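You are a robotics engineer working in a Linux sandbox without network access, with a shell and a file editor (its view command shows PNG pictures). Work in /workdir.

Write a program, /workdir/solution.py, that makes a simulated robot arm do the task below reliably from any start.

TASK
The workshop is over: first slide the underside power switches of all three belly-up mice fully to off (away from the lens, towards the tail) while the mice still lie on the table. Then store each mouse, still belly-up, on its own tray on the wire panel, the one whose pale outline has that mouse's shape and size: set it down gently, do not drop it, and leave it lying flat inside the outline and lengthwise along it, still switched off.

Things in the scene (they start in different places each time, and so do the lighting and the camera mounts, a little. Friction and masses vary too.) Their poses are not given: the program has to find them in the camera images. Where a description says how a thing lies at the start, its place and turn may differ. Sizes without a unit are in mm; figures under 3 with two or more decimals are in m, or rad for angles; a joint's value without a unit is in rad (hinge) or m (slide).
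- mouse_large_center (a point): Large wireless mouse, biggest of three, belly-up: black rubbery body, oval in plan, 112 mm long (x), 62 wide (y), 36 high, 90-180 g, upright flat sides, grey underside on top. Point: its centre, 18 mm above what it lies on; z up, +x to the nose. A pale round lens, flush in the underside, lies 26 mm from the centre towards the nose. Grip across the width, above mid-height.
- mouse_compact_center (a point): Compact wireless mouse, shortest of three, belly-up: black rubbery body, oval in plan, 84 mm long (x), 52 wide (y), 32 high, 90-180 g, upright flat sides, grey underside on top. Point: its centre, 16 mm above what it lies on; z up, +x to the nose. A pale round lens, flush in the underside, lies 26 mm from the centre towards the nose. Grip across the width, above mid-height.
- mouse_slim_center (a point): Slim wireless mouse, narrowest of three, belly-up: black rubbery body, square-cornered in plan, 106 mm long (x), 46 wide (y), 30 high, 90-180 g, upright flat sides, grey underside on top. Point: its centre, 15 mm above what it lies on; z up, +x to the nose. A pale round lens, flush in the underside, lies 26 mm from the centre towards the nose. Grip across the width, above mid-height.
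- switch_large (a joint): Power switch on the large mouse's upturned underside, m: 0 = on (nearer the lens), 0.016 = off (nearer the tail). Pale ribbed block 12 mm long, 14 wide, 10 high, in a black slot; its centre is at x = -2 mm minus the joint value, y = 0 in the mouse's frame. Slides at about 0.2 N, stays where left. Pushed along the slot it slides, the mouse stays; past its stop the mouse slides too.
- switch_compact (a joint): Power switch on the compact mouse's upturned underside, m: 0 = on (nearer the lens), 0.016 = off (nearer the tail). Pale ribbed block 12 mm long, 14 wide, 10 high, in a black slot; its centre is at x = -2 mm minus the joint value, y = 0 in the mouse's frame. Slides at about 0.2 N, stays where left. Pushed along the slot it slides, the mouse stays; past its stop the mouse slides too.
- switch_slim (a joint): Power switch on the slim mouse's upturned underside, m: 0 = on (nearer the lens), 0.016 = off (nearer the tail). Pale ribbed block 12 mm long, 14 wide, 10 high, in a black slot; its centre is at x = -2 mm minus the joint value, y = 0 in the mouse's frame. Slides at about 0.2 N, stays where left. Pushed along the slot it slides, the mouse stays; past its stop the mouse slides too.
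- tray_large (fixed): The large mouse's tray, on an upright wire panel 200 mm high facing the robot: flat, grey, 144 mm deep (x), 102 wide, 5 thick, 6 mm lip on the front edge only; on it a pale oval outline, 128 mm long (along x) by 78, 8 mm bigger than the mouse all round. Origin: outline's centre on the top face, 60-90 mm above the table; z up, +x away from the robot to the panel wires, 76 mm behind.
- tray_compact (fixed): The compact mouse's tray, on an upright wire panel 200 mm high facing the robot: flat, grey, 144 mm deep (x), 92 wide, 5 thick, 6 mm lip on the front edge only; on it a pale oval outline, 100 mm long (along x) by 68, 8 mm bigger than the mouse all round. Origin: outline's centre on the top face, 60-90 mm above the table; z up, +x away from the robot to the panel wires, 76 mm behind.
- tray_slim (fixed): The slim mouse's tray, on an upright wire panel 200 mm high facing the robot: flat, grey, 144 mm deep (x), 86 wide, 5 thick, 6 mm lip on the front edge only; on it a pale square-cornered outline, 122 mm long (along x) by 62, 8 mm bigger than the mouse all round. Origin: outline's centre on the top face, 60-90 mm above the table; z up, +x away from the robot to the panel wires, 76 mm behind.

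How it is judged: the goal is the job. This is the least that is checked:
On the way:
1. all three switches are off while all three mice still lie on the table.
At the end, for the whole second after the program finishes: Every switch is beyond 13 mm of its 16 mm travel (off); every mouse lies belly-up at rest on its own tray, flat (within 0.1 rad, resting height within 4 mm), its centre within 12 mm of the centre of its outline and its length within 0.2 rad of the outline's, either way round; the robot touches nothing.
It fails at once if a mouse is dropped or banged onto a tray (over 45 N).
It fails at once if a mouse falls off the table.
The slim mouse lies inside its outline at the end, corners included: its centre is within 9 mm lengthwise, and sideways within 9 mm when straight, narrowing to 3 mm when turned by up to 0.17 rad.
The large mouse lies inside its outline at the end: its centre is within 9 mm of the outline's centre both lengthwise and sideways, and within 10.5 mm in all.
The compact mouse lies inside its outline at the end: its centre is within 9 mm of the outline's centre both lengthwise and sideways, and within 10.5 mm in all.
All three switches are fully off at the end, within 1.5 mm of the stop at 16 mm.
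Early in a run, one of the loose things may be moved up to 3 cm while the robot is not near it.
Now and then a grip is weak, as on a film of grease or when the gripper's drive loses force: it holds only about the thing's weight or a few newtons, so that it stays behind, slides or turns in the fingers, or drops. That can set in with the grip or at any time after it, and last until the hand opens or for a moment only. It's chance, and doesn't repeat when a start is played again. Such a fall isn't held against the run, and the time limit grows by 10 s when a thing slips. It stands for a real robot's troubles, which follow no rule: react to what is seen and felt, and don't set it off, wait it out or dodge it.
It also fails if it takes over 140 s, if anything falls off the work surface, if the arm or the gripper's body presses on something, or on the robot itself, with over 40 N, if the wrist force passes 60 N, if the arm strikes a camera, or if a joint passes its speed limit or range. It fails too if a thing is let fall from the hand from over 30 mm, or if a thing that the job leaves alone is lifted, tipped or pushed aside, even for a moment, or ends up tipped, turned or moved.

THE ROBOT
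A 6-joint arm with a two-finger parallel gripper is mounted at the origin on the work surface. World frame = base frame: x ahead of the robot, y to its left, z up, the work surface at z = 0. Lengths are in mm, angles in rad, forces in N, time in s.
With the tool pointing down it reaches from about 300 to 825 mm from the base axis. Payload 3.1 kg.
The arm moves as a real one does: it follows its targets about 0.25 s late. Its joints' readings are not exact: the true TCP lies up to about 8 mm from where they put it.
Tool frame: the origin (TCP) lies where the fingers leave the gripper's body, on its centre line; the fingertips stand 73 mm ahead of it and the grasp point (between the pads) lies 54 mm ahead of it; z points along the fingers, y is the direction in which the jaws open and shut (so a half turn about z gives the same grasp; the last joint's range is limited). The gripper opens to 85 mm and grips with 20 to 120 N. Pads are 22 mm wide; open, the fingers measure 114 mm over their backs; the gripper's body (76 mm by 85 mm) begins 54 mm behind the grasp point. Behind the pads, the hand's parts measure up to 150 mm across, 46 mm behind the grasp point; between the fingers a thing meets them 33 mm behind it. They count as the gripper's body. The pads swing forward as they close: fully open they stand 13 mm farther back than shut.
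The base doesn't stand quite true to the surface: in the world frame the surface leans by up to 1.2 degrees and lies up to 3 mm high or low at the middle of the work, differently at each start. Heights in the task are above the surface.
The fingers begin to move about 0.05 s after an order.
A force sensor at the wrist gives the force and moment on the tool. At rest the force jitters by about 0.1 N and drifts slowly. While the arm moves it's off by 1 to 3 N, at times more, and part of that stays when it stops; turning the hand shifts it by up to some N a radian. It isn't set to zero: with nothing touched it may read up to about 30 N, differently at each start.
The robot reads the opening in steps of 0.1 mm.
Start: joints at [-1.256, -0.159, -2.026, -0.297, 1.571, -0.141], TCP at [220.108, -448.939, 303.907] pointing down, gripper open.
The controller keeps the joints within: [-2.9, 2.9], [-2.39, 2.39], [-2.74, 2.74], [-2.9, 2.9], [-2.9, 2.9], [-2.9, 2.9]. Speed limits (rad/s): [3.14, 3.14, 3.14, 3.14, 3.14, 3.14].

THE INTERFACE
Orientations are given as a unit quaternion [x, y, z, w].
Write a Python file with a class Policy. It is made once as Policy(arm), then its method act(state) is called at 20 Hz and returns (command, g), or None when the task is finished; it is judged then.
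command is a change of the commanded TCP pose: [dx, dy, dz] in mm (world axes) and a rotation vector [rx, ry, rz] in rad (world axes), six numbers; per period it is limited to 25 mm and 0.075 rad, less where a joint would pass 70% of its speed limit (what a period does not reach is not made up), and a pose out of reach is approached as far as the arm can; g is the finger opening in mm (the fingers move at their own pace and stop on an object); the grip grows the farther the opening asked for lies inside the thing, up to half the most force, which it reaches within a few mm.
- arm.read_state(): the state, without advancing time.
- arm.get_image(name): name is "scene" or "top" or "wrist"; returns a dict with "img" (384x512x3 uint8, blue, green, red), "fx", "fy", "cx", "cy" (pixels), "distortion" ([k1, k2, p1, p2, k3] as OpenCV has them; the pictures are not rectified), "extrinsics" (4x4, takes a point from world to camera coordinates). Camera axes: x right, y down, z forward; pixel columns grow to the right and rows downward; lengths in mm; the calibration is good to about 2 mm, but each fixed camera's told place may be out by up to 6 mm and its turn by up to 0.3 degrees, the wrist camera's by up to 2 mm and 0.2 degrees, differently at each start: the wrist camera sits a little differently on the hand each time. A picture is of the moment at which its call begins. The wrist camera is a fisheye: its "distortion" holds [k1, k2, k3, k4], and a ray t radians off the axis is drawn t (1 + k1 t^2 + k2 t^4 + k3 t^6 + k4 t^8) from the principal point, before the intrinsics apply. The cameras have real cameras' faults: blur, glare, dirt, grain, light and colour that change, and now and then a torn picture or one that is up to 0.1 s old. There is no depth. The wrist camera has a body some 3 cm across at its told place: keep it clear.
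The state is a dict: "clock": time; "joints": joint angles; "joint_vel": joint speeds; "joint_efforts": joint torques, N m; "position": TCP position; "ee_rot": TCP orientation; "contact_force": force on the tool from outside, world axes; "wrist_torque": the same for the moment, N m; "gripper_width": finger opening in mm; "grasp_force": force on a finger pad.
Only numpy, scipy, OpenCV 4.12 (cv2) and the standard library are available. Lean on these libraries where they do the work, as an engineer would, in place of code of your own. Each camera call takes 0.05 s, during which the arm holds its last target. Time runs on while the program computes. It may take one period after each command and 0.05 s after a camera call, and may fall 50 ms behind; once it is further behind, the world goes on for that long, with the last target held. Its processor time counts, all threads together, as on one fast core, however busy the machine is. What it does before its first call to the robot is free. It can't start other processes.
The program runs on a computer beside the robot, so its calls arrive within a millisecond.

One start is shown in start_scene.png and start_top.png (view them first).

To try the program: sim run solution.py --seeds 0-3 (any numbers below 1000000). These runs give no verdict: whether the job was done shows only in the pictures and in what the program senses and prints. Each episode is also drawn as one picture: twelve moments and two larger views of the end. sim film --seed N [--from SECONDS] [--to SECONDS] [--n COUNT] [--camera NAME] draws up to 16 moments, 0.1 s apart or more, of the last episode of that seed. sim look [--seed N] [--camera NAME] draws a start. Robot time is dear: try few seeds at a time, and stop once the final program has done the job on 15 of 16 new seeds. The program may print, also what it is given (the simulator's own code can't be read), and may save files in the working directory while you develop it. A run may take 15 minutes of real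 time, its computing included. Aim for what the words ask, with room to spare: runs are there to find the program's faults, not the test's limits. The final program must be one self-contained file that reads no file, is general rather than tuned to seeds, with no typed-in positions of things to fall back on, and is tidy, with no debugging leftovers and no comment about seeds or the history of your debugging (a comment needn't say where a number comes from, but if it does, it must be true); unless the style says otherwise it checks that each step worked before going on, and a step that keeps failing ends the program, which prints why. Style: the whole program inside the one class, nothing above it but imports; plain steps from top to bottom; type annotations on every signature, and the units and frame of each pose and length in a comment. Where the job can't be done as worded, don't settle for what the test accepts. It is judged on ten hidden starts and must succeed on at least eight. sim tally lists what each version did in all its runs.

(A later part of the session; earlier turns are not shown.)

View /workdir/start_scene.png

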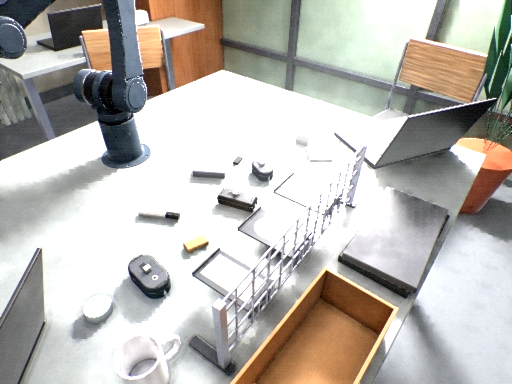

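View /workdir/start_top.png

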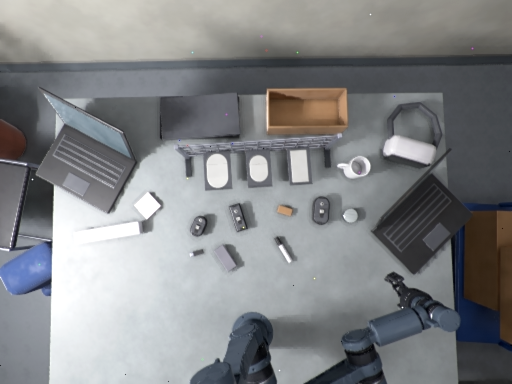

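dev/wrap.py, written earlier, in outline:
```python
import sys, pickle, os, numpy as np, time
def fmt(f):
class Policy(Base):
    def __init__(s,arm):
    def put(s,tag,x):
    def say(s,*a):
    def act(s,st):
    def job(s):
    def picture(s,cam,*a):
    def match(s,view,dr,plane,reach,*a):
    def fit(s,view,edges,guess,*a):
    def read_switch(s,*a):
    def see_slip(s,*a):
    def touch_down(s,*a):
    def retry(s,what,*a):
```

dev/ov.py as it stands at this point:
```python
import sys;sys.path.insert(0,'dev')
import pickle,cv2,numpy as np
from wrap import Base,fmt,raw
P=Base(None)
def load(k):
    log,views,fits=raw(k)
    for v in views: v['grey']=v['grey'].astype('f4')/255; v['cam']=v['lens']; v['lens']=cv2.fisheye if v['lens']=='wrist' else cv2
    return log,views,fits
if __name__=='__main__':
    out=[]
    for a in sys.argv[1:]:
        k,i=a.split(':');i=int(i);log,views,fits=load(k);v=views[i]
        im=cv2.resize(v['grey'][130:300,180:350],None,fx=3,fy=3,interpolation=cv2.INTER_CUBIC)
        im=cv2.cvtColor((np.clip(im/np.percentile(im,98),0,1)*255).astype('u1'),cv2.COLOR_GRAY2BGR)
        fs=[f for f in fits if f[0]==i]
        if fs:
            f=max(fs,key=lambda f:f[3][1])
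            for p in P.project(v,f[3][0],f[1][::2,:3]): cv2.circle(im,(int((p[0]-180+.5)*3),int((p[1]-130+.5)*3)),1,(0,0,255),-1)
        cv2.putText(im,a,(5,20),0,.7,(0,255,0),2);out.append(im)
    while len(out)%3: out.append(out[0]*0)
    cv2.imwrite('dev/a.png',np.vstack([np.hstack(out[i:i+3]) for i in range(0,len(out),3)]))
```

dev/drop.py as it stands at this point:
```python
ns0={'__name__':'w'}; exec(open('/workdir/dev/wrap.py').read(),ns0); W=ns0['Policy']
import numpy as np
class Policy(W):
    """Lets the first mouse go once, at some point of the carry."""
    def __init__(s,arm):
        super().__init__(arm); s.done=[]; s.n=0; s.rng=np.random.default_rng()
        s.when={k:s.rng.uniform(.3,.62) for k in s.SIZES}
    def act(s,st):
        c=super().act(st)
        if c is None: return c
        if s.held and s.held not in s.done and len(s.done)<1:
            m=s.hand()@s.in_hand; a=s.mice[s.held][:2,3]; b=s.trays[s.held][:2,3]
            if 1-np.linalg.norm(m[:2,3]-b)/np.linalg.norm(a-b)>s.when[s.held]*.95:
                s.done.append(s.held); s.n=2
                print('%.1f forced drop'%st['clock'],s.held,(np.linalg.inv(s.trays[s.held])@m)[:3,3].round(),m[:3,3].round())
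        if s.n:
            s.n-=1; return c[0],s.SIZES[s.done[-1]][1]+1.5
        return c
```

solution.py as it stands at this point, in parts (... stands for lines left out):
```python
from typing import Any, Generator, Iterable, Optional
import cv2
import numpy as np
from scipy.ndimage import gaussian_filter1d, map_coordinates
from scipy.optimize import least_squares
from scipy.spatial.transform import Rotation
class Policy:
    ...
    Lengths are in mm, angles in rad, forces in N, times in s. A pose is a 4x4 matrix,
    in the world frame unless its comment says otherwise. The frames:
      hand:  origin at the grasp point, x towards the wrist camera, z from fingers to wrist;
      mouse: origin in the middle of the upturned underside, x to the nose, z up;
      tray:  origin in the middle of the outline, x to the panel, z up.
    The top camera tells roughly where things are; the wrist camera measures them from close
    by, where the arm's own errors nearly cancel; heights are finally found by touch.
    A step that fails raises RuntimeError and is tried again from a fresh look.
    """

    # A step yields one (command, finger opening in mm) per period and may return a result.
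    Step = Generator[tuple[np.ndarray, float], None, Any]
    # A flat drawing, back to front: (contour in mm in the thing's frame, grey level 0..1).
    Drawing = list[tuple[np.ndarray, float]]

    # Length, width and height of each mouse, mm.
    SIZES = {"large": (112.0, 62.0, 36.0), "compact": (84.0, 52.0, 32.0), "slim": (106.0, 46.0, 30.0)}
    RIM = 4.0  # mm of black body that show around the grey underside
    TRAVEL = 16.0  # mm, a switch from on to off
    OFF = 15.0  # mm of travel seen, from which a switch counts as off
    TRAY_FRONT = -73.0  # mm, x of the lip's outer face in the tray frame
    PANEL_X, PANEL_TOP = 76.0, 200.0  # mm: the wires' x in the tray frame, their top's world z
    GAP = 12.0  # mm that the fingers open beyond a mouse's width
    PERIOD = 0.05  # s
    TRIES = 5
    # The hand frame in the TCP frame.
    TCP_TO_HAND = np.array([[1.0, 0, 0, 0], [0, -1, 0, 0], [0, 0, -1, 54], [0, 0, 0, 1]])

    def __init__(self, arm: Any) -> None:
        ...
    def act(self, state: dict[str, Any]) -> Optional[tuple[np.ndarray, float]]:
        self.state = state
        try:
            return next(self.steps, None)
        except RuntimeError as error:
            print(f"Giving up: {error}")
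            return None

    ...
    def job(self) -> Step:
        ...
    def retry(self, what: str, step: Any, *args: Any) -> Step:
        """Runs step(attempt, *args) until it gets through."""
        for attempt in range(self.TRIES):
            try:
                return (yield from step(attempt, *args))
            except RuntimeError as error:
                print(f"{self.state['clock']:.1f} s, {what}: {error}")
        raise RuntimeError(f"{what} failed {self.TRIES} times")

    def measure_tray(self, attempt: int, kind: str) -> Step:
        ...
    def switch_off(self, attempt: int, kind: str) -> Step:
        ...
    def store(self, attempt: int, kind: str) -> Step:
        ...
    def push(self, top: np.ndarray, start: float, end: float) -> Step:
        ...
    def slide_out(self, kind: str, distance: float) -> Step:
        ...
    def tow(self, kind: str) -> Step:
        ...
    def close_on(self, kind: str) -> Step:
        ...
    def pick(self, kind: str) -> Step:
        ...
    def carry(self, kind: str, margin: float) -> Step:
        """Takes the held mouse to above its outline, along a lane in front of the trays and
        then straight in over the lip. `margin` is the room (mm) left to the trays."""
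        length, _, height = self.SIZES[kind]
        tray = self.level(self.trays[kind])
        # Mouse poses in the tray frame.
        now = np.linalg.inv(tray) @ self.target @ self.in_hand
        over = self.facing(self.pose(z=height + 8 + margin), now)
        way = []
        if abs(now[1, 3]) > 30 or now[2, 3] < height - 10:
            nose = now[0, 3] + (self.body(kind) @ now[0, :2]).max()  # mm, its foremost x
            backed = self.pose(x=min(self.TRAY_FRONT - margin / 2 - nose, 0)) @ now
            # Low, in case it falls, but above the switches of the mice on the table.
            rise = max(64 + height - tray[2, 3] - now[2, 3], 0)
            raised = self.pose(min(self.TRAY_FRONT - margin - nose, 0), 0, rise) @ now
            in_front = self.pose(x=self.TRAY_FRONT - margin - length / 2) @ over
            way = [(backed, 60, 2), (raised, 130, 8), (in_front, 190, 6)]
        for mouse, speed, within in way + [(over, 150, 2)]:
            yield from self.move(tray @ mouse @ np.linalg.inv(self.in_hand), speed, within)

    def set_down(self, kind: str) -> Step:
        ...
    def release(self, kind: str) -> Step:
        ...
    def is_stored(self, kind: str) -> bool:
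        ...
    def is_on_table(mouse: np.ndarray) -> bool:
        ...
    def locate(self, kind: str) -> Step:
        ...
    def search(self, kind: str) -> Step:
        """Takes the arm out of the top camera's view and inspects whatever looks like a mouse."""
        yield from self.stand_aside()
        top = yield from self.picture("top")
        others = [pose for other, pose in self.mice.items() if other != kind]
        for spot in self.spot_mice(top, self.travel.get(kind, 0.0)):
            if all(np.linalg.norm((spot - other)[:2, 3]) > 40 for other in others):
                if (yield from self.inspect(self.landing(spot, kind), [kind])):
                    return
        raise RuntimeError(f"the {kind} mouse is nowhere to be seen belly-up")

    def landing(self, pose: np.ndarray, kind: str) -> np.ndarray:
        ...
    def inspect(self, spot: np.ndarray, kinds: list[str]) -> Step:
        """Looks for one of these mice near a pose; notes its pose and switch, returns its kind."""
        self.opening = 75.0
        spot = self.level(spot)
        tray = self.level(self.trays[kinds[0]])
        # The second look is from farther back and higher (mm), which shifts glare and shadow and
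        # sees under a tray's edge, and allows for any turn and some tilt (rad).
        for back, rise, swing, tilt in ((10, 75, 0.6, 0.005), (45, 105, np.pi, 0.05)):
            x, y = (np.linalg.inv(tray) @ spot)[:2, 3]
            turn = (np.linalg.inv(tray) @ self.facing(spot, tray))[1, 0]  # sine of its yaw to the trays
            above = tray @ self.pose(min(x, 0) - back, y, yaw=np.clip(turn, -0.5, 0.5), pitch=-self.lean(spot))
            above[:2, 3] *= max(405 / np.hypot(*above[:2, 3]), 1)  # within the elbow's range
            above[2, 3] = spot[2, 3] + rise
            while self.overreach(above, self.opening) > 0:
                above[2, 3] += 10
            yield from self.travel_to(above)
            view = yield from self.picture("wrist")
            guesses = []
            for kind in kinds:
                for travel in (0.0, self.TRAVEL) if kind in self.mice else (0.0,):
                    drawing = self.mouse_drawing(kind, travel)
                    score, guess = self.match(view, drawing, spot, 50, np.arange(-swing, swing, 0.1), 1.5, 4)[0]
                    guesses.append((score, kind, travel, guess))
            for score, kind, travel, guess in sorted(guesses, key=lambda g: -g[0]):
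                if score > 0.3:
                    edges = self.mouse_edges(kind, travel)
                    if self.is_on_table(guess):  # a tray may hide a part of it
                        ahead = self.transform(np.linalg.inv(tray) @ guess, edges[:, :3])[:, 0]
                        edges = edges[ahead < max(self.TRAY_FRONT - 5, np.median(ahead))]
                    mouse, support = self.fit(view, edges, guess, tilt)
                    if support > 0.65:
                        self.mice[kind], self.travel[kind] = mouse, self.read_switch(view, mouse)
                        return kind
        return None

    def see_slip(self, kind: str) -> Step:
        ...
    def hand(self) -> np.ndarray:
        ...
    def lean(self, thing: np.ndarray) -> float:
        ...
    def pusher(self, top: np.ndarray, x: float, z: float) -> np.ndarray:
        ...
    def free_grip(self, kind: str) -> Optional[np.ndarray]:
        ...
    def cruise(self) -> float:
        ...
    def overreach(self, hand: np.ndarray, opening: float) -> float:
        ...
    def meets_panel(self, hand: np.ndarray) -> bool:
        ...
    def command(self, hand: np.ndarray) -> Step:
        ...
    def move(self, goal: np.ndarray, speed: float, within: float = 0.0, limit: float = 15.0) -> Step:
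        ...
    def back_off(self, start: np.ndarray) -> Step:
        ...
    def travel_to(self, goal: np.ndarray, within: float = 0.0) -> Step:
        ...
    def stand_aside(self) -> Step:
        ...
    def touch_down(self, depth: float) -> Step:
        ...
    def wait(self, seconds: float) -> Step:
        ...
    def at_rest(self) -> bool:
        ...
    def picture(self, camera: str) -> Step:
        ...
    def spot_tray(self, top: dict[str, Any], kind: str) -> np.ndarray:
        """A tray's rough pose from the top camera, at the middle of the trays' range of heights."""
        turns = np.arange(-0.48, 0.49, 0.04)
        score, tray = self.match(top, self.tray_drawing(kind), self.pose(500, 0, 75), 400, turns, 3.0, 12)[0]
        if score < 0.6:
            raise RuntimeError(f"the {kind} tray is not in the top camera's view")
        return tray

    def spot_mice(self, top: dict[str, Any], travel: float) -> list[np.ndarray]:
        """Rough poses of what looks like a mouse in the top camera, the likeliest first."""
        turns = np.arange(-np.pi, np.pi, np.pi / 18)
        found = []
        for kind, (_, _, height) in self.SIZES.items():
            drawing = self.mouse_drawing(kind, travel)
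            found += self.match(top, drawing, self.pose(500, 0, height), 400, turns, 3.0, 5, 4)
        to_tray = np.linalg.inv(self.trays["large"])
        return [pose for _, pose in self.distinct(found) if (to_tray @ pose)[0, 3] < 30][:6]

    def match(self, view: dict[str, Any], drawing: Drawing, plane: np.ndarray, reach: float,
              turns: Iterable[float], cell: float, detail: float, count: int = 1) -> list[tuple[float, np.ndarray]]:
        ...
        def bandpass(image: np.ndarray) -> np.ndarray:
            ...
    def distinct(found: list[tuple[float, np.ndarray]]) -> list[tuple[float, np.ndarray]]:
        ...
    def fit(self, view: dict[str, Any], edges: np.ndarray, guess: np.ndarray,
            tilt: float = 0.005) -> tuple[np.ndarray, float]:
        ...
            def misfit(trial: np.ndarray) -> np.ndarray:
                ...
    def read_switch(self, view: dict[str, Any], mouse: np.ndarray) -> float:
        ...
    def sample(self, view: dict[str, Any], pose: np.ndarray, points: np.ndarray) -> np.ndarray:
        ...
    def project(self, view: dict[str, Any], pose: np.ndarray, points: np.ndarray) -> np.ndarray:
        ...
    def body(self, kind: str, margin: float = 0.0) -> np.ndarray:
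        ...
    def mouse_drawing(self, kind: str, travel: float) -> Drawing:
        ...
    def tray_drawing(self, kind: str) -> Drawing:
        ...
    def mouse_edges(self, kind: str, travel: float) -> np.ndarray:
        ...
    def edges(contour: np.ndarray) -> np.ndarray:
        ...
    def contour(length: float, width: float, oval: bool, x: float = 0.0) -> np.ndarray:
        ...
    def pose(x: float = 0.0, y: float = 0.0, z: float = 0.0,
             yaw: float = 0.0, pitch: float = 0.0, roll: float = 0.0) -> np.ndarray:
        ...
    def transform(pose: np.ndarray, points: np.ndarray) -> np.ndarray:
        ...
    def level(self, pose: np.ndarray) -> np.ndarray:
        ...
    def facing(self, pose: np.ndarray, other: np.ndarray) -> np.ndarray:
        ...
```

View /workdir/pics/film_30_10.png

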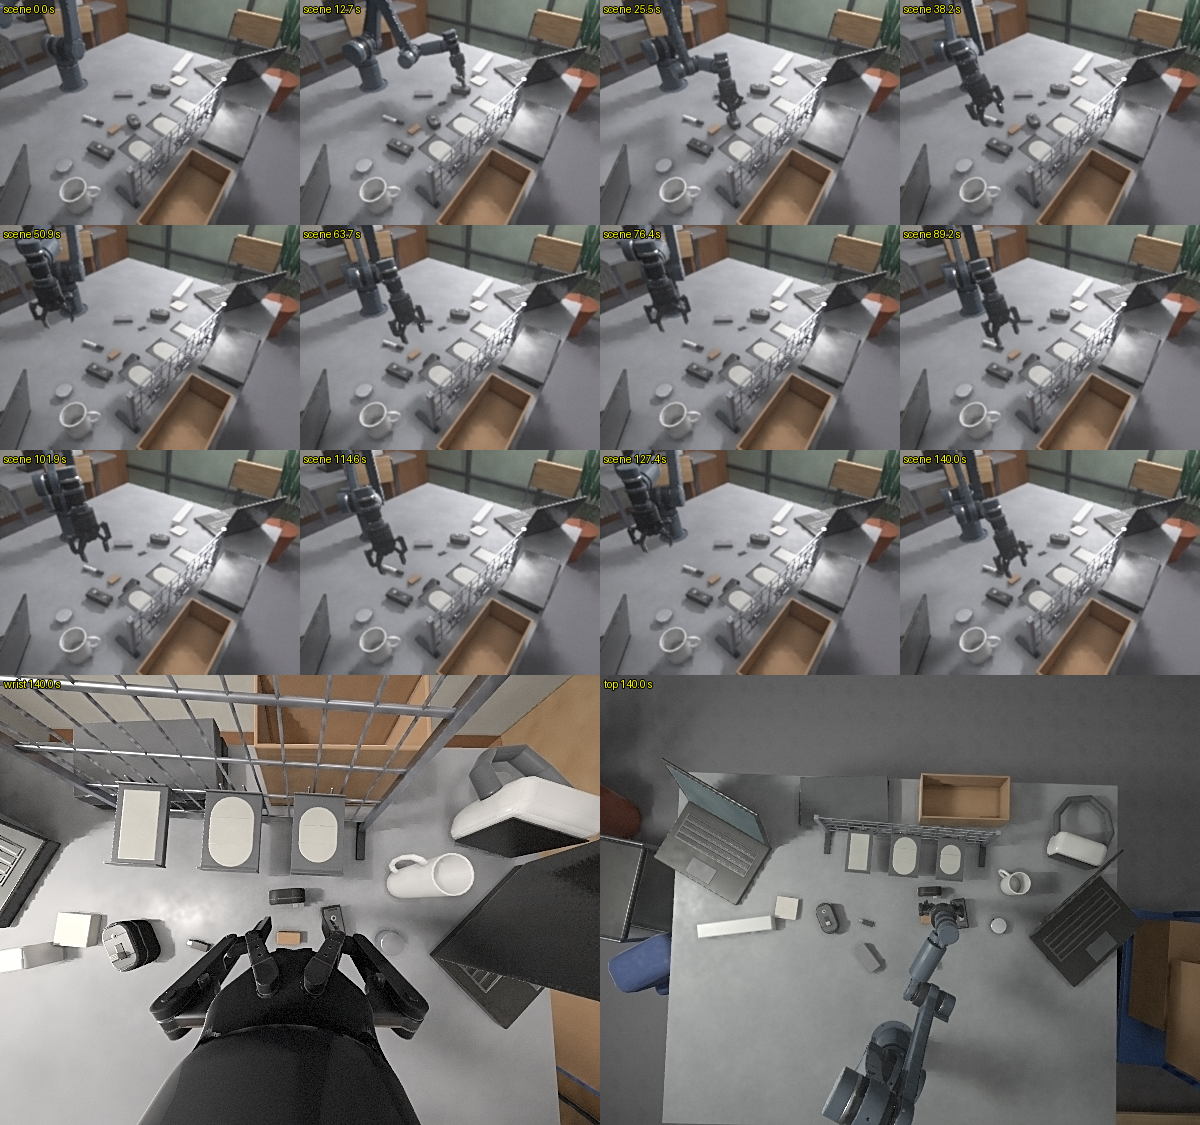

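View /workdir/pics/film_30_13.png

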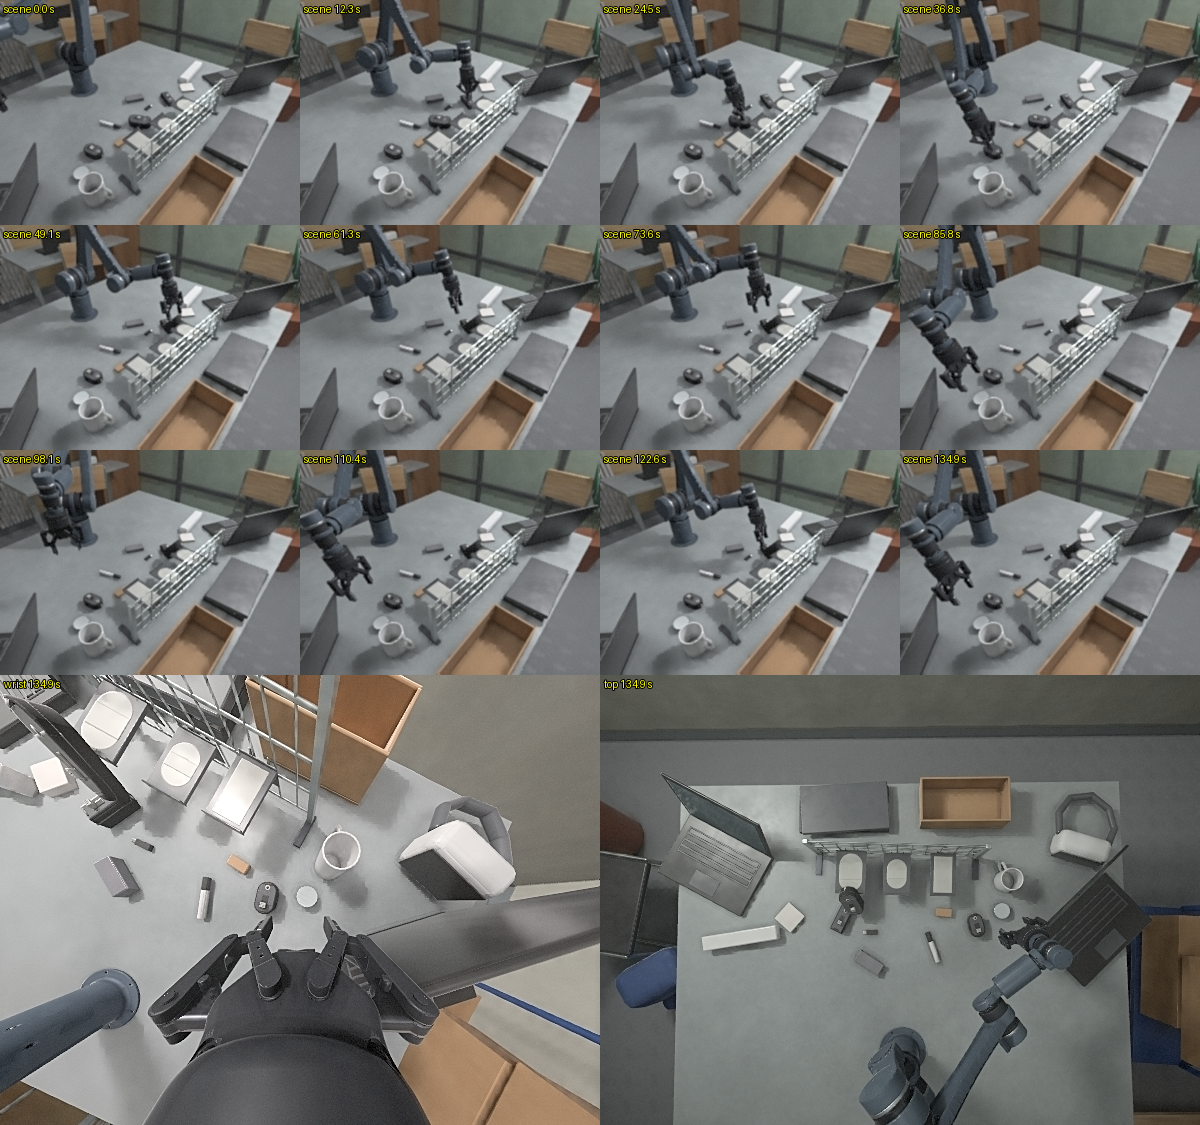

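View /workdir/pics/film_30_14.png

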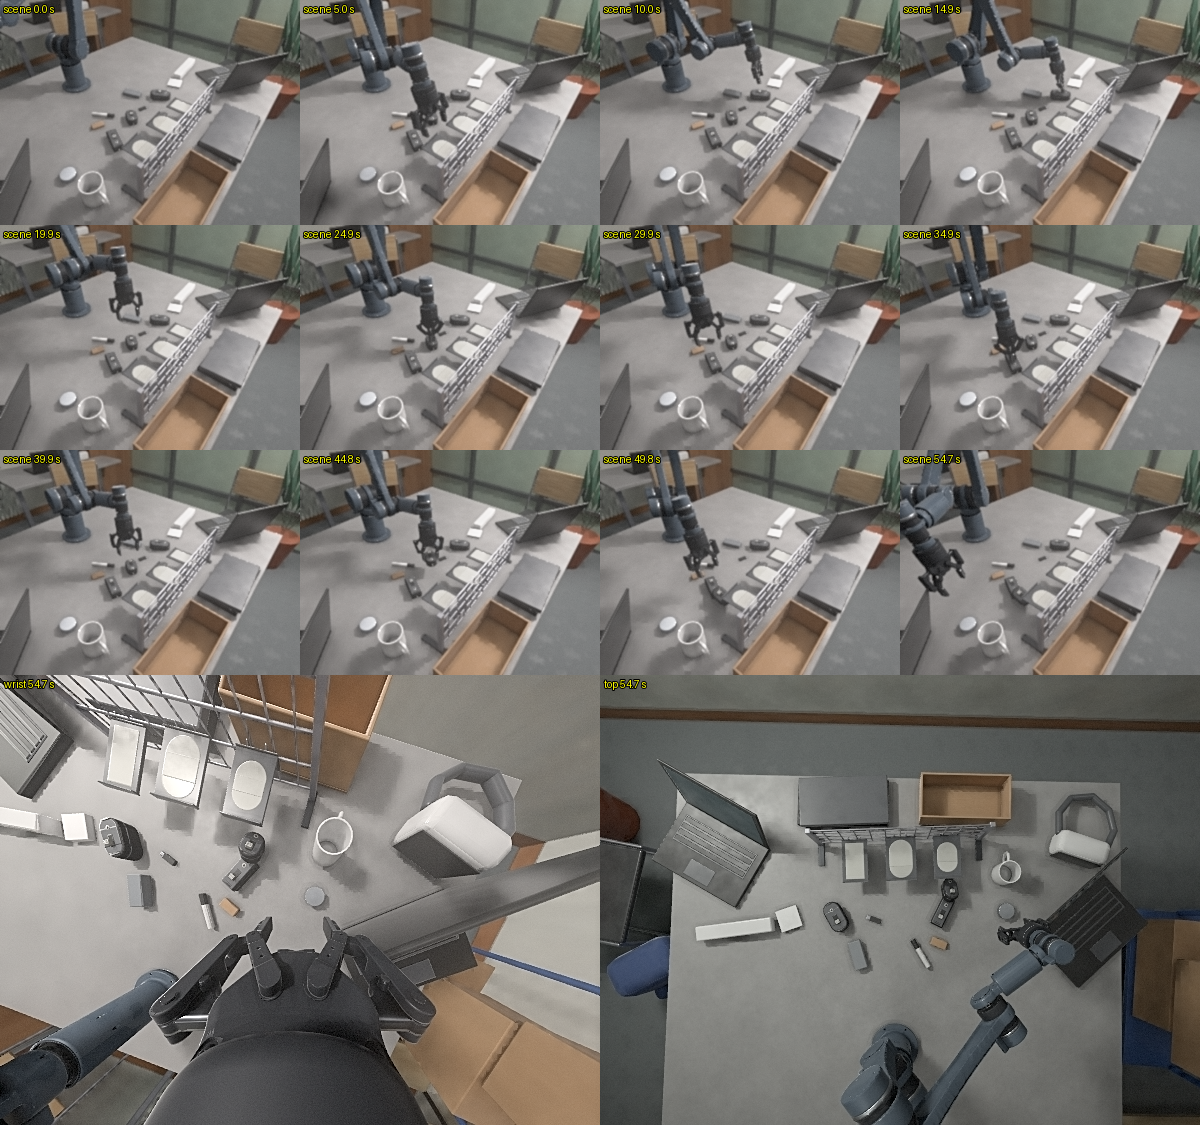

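```bash
cd /workdir; cat > dev/wk.py <<'E'
import sys;sys.path.insert(0,'dev')
from wrap import raw
import numpy as np
n=0
for k in sys.argv[1:]:
    log=raw(k)[0];t0=None
    for st,t,o,h in log+[(log[-1][0],0,0,None)]:
        if h and t0 is None:t0=st['clock'];w=[]
        if h and st['grasp_force']<40:w.append((round(st['clock']-t0,2),round(st['grasp_force'])))
        if not h and t0 is not None:
            n+=1
            if w:print(k,'grip at %.1f len %.1f'%(t0,st['clock']-t0),w[0],w[-1],len(w))
            t0=None
print(n,'grips')
E
python3 dev/wk.py 0 1 2 4 5 6 7 8 9 10 11 12 13 14 15 16 17 18; awk '$1>46 && $1<56' dev/runs/16.txt; awk '$1>46 && $1<56' dev/runs/17.txt; python3 - <<'E'
import sys;sys.path.insert(0,'/workdir/dev')
from ov import *
for k,kind,(x,y) in ((16,'large',(505,177)),(17,'compact',(540,-161))):
    log,views,fits=load(k)
    for i,v in enumerate(views):
        if 47<v['t']<52 and v['cam']=='wrist':
            print(k,i,v['t'],fmt(v['hand']))
            for dz,p,r in ((0,0,0),(20,0,0),(40,0,0),(20,.4,0),(20,-.4,0),(20,0,.4),(20,0,-.4)):
              for tr in (8,16):
                s,g=P.match(v,P.mouse_drawing(kind,tr),P.pose(x,y,P.SIZES[kind][2]+dz,0,p,r),60,np.arange(-3.14,3.14,.1),1.5,4)[0]
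                m,su=P.fit(v,P.mouse_edges(kind,tr),g,.2);print('   ',dz,p,r,tr,round(s,2),fmt(m),round(su,2))
E
python3 dev/ov.py 16:12 16:13 17:12 17:13 15:12 15:13
```

View /workdir/dev/a.png

```text
5 grip at 41.6 len 6.2 (2.35, 13) (2.4, 10) 2
7 grip at 43.2 len 6.6 (5.85, 25) (5.9, 11) 2
7 grip at 57.4 len 2.1 (0.8, 15) (2.1, 11) 24
9 grip at 55.2 len 2.1 (0.0, 12) (2.02, 10) 37
9 grip at 62.2 len 2.0 (0.0, 6) (2.0, 4) 38
11 grip at 44.0 len 2.9 (2.65, 1) (2.8, 0) 4
12 grip at 48.7 len 6.4 (3.55, 0) (3.6, 0) 2
12 grip at 80.6 len 7.8 (4.75, 0) (4.8, 0) 2
13 grip at 43.6 len 2.5 (0.0, 8) (2.4, 6) 46
13 grip at 51.2 len 6.8 (3.65, 0) (3.7, 0) 2
13 grip at 74.2 len 3.4 (3.2, 0) (3.35, 0) 4
14 grip at 45.6 len 6.7 (3.35, 0) (3.4, 0) 2
14 grip at 67.4 len 6.5 (3.55, 0) (3.6, 0) 2
15 grip at 42.9 len 3.5 (3.3, 0) (3.45, 0) 4
16 grip at 44.1 len 3.8 (3.55, 0) (3.7, 15) 4
17 grip at 43.1 len 3.4 (3.15, 0) (3.3, 0) 4
18 grip at 43.6 len 3.3 (3.1, 0) (3.15, 0) 2
52 grips
47.6   fit v12 [0.43, 0.24] (546.1,-178.2,41.9|0.150,0.001,0.001) sup 0.45  
49.0   fit v13 [0.41, 0.33] (549.1,-178.0,36.2|-2.975,-0.068,-0.000) sup 0.47  
49.0   fit v13 [] (547.9,-177.4,30.6|0.102,-0.113,-0.000) sup 0.37  
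16 12 49.7833 (526.0,175.2,111.4|-0.034,-0.301,0.001)
    0 0 0 8 0.25 (554.8,187.2,31.1|-2.197,-0.135,-0.000) 0.11
    0 0 0 16 0.22 (548.8,178.1,45.7|-2.288,-0.179,0.000) 0.11
    20 0 0 8 0.22 (514.9,164.6,53.3|-2.913,0.002,0.000) 0.24
    20 0 0 16 0.23 (516.2,166.1,46.6|0.246,0.194,-0.000) 0.25
    40 0 0 8 0.21 (515.1,137.2,73.1|-1.376,0.150,0.000) 0.2
    40 0 0 16 0.19 (543.6,177.5,80.6|-2.624,0.163,-0.000) 0.13
    20 0.4 0 8 0.29 (554.4,185.6,41.7|-2.163,-0.409,-0.334) 0.13
    20 0.4 0 16 0.24 (509.3,161.7,31.6|-2.961,-0.281,-0.070) 0.22
    20 -0.4 0 8 0.23 (504.5,172.5,67.4|-2.638,0.405,0.192) 0.25
    20 -0.4 0 16 0.22 (513.0,165.0,49.8|-2.894,0.321,0.096) 0.16
    20 0 0.4 8 0.21 (498.5,126.7,29.6|1.775,-0.316,-0.077) 0.22
    20 0 0.4 16 0.2 (549.3,182.0,50.3|-2.401,0.026,-0.301) 0.1
    20 0 -0.4 8 0.23 (562.5,183.2,67.5|-1.102,-0.542,-0.179) 0.14
    20 0 -0.4 16 0.22 (561.6,174.3,52.0|-1.164,-0.394,-0.155) 0.17
16 13 51.1333 (490.9,176.1,140.6|-0.034,-0.300,-0.000)
    0 0 0 8 0.28 (498.2,167.2,54.5|0.387,0.460,0.001) 0.26
    0 0 0 16 0.22 (521.3,160.5,15.0|0.281,-0.015,-0.001) 0.32
    20 0 0 8 0.29 (475.5,164.5,37.1|2.737,-0.177,-0.000) 0.23
    20 0 0 16 0.24 (475.4,175.8,48.0|2.100,0.000,-0.001) 0.2
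    40 0 0 8 0.32 (502.4,163.2,74.5|0.238,0.417,-0.001) 0.27
    40 0 0 16 0.28 (521.3,169.5,79.5|-2.862,0.078,0.001) 0.16
    20 0.4 0 8 0.26 (501.6,161.6,68.7|0.228,0.601,0.089) 0.37
    20 0.4 0 16 0.25 (502.1,158.8,48.1|0.211,0.326,0.081) 0.23
    20 -0.4 0 8 0.24 (522.7,156.9,73.3|1.411,-0.203,-0.398) 0.13
    20 -0.4 0 16 0.26 (520.6,202.3,66.0|-1.588,0.144,0.405) 0.22
    20 0 0.4 8 0.28 (497.4,165.8,54.5|0.423,-0.250,0.364) 0.23
    20 0 0.4 16 0.25 (526.5,161.3,42.6|0.215,0.311,0.422) 0.22
    20 0 -0.4 8 0.29 (496.8,168.1,54.5|0.397,0.039,-0.369) 0.23
    20 0 -0.4 16 0.24 (474.1,167.5,58.3|2.775,0.107,0.373) 0.2
17 12 47.575 (520.8,-165.7,107.2|0.062,-0.300,-0.000)
    0 0 0 8 0.4 (555.4,-177.3,41.3|0.126,0.350,0.004) 0.64
    0 0 0 16 0.38 (546.9,-178.9,35.6|-2.940,0.251,0.000) 0.48
    20 0 0 8 0.36 (554.8,-178.3,56.6|0.087,-0.209,-0.000) 0.47
    20 0 0 16 0.32 (527.7,-176.1,48.7|2.998,0.181,0.000) 0.3
    40 0 0 8 0.33 (554.4,-178.3,62.0|-0.006,-0.256,0.001) 0.53
    40 0 0 16 0.31 (560.5,-178.7,68.0|0.032,0.006,0.000) 0.4
    20 0.4 0 8 0.49 (555.4,-177.4,42.2|0.126,0.370,0.053) 0.66
    20 0.4 0 16 0.37 (549.2,-177.7,42.2|-3.027,-0.317,-0.044) 0.42
    20 -0.4 0 8 0.31 (555.0,-178.3,56.5|0.092,-0.236,-0.037) 0.47
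    20 -0.4 0 16 0.32 (568.9,-178.0,67.6|-3.127,0.519,0.004) 0.3
    20 0 0.4 8 0.34 (554.9,-177.4,57.6|0.137,0.415,0.434) 0.67
    20 0 0.4 16 0.33 (521.5,-169.9,45.6|-0.359,0.424,0.388) 0.33
    20 0 -0.4 8 0.35 (554.3,-176.1,66.3|0.032,-0.395,-0.428) 0.51
    20 0 -0.4 16 0.31 (529.1,-177.2,53.8|3.090,-0.176,0.405) 0.31
17 13 48.9917 (485.7,-167.9,136.8|0.062,-0.300,0.000)
    0 0 0 8 0.27 (520.1,-173.6,27.2|2.725,0.013,-0.000) 0.34
    0 0 0 16 0.34 (548.2,-177.8,39.1|0.119,0.225,-0.000) 0.39
    20 0 0 8 0.38 (557.9,-177.5,47.4|0.122,0.041,0.000) 0.43
    20 0 0 16 0.32 (544.0,-178.8,38.2|0.181,-0.207,0.000) 0.37
    40 0 0 8 0.32 (537.1,-184.6,74.2|-2.657,0.048,0.000) 0.21
    40 0 0 16 0.27 (559.1,-178.4,75.0|0.089,-0.128,0.000) 0.36
    20 0.4 0 8 0.45 (556.5,-177.3,38.0|0.146,0.341,0.061) 0.58
    20 0.4 0 16 0.33 (552.6,-177.5,37.3|-2.998,-0.387,-0.057) 0.57
    20 -0.4 0 8 0.37 (555.3,-177.9,49.8|0.148,-0.443,-0.058) 0.43
    20 -0.4 0 16 0.32 (544.7,-177.5,35.0|0.085,-0.435,-0.033) 0.37
    20 0 0.4 8 0.31 (557.1,-176.3,62.0|0.154,0.285,0.417) 0.57
    20 0 0.4 16 0.33 (545.8,-177.1,41.1|0.152,0.064,0.398) 0.3
    20 0 -0.4 8 0.35 (557.1,-175.5,51.4|0.154,0.101,-0.395) 0.42
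    20 0 -0.4 16 0.29 (525.5,-175.1,54.5|2.951,0.265,0.398) 0.25
```

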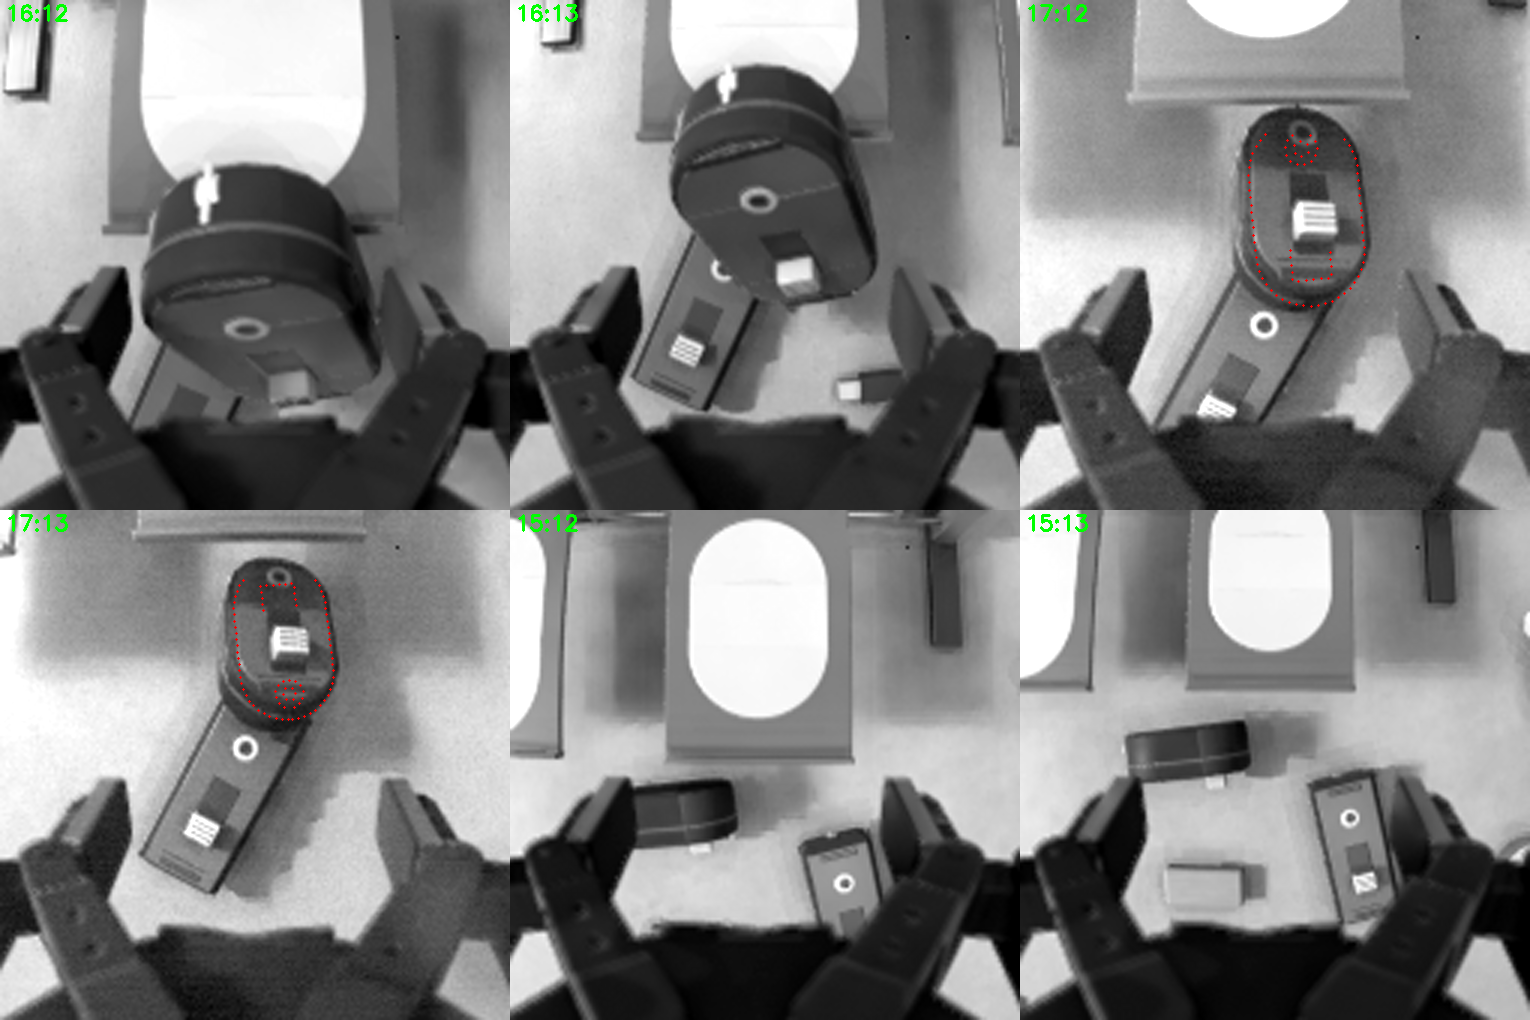

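```bash
cd /workdir; python3 - <<'E'
exec(open('dev/ed.py').read())
rep("""        except RuntimeError as error:
            print(f"Giving""","""        except (RuntimeError, LookupError) as error:
            print(f"Giving""")
rep('raise RuntimeError(f"the {kind} mouse is nowhere','raise LookupError(f"the {kind} mouse is nowhere')
rep('raise RuntimeError(f"the {kind} tray is not in','raise LookupError(f"the {kind} tray is not in')
rep("""    A step that fails raises RuntimeError and is tried again from a fresh look.
""","""    A step that fails raises RuntimeError and is tried again from a fresh look. A thing that
    can't be found raises LookupError, which ends the job.
""")
rep("""            above[:2, 3] *= max(405""","""            above[1, 3] = np.clip(above[1, 3], -self.LOOK_Y, self.LOOK_Y)
            above[:2, 3] *= max(405""")
rep("    GAP = 12.0","    LOOK_Y = 300.0  # mm, world y; farther out stand tall things, so the hand looks on from here\n    GAP = 12.0")
rep("[pose for _, pose in self.distinct(found) if (to_tray @ pose)[0, 3] < 30][:6]","[pose for score, pose in self.distinct(found) if score > 0.3 and (to_tray @ pose)[0, 3] < 30][:6]")
rep("(in_front, 190, 6)","(in_front, 190, 12)")
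save()
E
cat > dev/side.py <<'E'
ns0={'__name__':'w'}; exec(open('/workdir/dev/wrap.py').read(),ns0); W=ns0['Policy']
import numpy as np
class Policy(W):
    """Sets the compact mouse down sideways close to the trays once, to exercise the recovery."""
    did=False
    def carry(s,kind,margin):
        if kind=='compact' and not s.did:
            s.did=True; tray=s.level(s.trays[kind]); now=np.linalg.inv(tray)@s.target@s.in_hand
            yield from s.move(s.pose(z=60)@s.target,100,3)
            m=tray@s.pose(-150,now[1,3],now[2,3]+60,1.25)
            yield from s.move(m@np.linalg.inv(s.in_hand),100,3)
            m=s.pose(z=-66)@m
            yield from s.move(m@np.linalg.inv(s.in_hand),60)
            yield from s.touch_down(20); s.mice[kind]=m
            yield from s.release(kind)
            raise RuntimeError('test: set down sideways')
        yield from super().carry(kind,margin)
E
time sim run dev/side.py --seeds 14-15;  for k in 19 20; do awk '$1>42' dev/runs/$k.txt; echo; done
```

```text
seed 14: ran (98.52 s, 3.23 s of it while the program computed)
  peaks (forces smoothed over 0.04 s; joint_speed as a share of its limit): {'wrist_N': 11.99, 'joint_speed': 0.35}
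  printed:
    record 20
    51.5 s, storing the compact mouse: test: set down sideways
    All three mice are switched off and stored.
    t=97 l:(-0.3,0.3,35.6|-0.001,0.003,-0.001) sw 16.1 c:(0.1,0.4,31.0|-0.004,0.000,0.000) sw 16.1 s:(-0.3,2.0,28.7|0.006,0.000,0.004) sw 16.2
seed 15: ran (108.22 s, 3.23 s of it while the program computed)
  peaks (forces smoothed over 0.04 s; joint_speed as a share of its limit): {'wrist_N': 13.19, 'joint_speed': 0.36}
  printed:
    record 19
    51.7 s, storing the compact mouse: test: set down sideways
    59.9 s, storing the compact mouse: the grip did not hold
    All three mice are switched off and stored.
    t=107 l:(-0.4,0.2,35.3|0.000,0.008,-0.001) sw 15.9 c:(0.1,-0.0,31.8|-0.005,0.001,0.000) sw 15.7 s:(-1.4,-0.2,28.3|0.002,-0.001,-0.002) sw 15.5
seed 14 drawn, picture: /workdir/pics/film_32_14.png
seed 15 drawn, picture: /workdir/pics/film_32_15.png
2 run
44.4   fit v11 [] (475.5,2.0,41.2|-0.178,0.024,0.003) sup 0.99 inhand (1.4,0.6,5.3|0.005,0.306,0.005)
44.4   slip 1.7
50.7   touch after 4.9
53.6   fit v12 [0.45, 0.72] (475.0,2.3,29.8|1.311,0.000,-0.001) sup 0.98  
53.6   switch 15.9
57.9   fit v13 [] (473.6,1.9,30.6|1.308,-0.013,0.002) sup 0.99 inhand (-3.1,0.7,-4.3|-0.003,0.269,0.001)
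57.9   slip 10.7
61.8   fit v14 [0.52, 0.75] (474.0,2.4,30.0|1.309,-0.000,-0.001) sup 0.98  
61.8   switch 15.9
66.0   fit v15 [] (472.9,2.3,41.4|1.308,-0.013,0.002) sup 0.99 inhand (0.1,0.7,5.7|-0.001,0.269,0.002)
66.0   slip 1.3
70.4   fit v16 [] (627.1,-26.0,138.4|0.068,0.006,-0.001) sup 0.99 inhand (0.1,0.6,5.3|0.006,0.275,0.004)
70.4   slip 0.7
73.0   touch after 5.3
75.0   fit v17 [0.39, 0.65] (627.0,-25.9,108.0|0.056,0.001,0.000) sup 1.00  
75.0   switch 15.7
75.0 storing the slim mouse
77.6   fit v18 [0.52, 0.75] (437.9,-188.8,23.3|-0.080,-0.000,0.001) sup 1.00  
77.6   switch 16.3
81.3   fit v19 [] (439.0,-187.6,36.2|-0.080,-0.011,0.003) sup 0.99 inhand (1.5,0.6,5.7|-0.001,0.274,0.002)
81.3   slip 2.5
85.6   fit v20 [] (616.0,127.4,127.4|0.069,0.008,-0.000) sup 1.00 inhand (1.7,0.5,5.6|-0.001,0.282,0.002)
85.6   slip 0.4
89.1   touch after 14.2
91.2   fit v21 [0.47, 0.65] (615.2,127.8,105.6|0.073,0.005,-0.000) sup 0.99  
91.2   switch 15.5
91.2 storing the large mouse
93.6   fit v22 [0.5, 0.76] (428.3,272.5,37.2|0.055,0.001,0.001) sup 0.97  
93.6   switch 15.6
97.4   fit v23 [] (429.1,273.3,49.2|0.059,-0.003,0.001) sup 0.97 inhand (1.4,0.6,7.9|0.002,0.296,0.001)
97.4   slip 2.0
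102.4   fit v24 [] (637.5,-180.1,133.7|0.062,-0.004,0.000) sup 0.99 inhand (1.6,0.7,7.6|0.003,0.292,0.002)
102.4   slip 0.4
104.7   touch after 5.6
106.7   fit v25 [0.34, 0.59] (637.1,-179.8,113.1|0.063,0.006,-0.001) sup 0.98  
106.7   switch 15.9

44.0   fit v11 [] (445.2,-11.5,42.3|-0.607,-0.013,0.002) sup 0.98 inhand (0.7,-1.5,6.3|-0.005,0.237,-0.000)
44.0   slip 2.4
50.6   touch after 4.3
53.4   fit v12 [0.38, 0.73] (494.0,-8.7,30.9|1.322,-0.000,-0.000) sup 0.95  
53.4   switch 15.8
57.8   fit v13 [] (495.0,-8.2,43.0|1.318,-0.006,0.003) sup 0.97 inhand (1.4,-1.6,6.2|-0.003,0.295,0.001)
57.8   slip 2.7
62.0   fit v14 [] (655.6,-156.7,141.4|0.071,0.003,-0.001) sup 0.99 inhand (1.5,-1.5,5.8|0.002,0.299,0.003)
62.0   slip 0.6
64.6   touch after 5.6
66.6   fit v15 [0.37, 0.66] (655.1,-156.0,115.1|0.062,0.001,-0.000) sup 0.97  
66.6   switch 16.1
66.6 storing the large mouse
69.9   fit v16 [0.49, 0.78] (444.8,216.1,32.8|0.539,-0.002,-0.001) sup 0.93  
69.9   switch 15.5
73.7   fit v17 [] (445.9,214.7,44.7|0.535,-0.015,-0.004) sup 0.96 inhand (0.9,-1.6,7.8|-0.004,0.287,-0.003)
73.7   slip 2.0
77.6   fit v18 [] (644.4,-2.0,138.8|0.067,0.001,0.002) sup 0.98 inhand (1.1,-1.5,7.5|-0.004,0.288,-0.003)
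77.6   slip 0.4
80.0   touch after 4.8
82.0   fit v19 [0.32, 0.61] (644.2,-2.0,118.4|0.066,0.005,-0.001) sup 0.98  
82.0   switch 16.1
82.0 storing the slim mouse
84.5   fit v20 [0.52, 0.71] (472.6,-152.3,28.8|-0.434,-0.004,0.001) sup 0.97  
84.5   switch 16.1
88.3   fit v21 [] (472.3,-153.7,41.8|-0.433,-0.034,-0.002) sup 0.98 inhand (1.3,-1.6,5.8|0.001,0.270,-0.002)
88.3   slip 3.0
92.5   fit v22 [] (634.1,150.2,121.3|0.059,0.016,0.000) sup 0.99 inhand (1.5,-1.3,5.9|-0.001,0.286,-0.003)
92.5   slip 0.9
95.0   touch after 5.4
97.0   fit v23 [0.45, 0.62] (633.5,153.7,99.8|0.070,-0.001,0.001) sup 1.00  
97.0   switch 16.2


real	4m44.726s
user	0m0.045s
sys	0m0.032s
```

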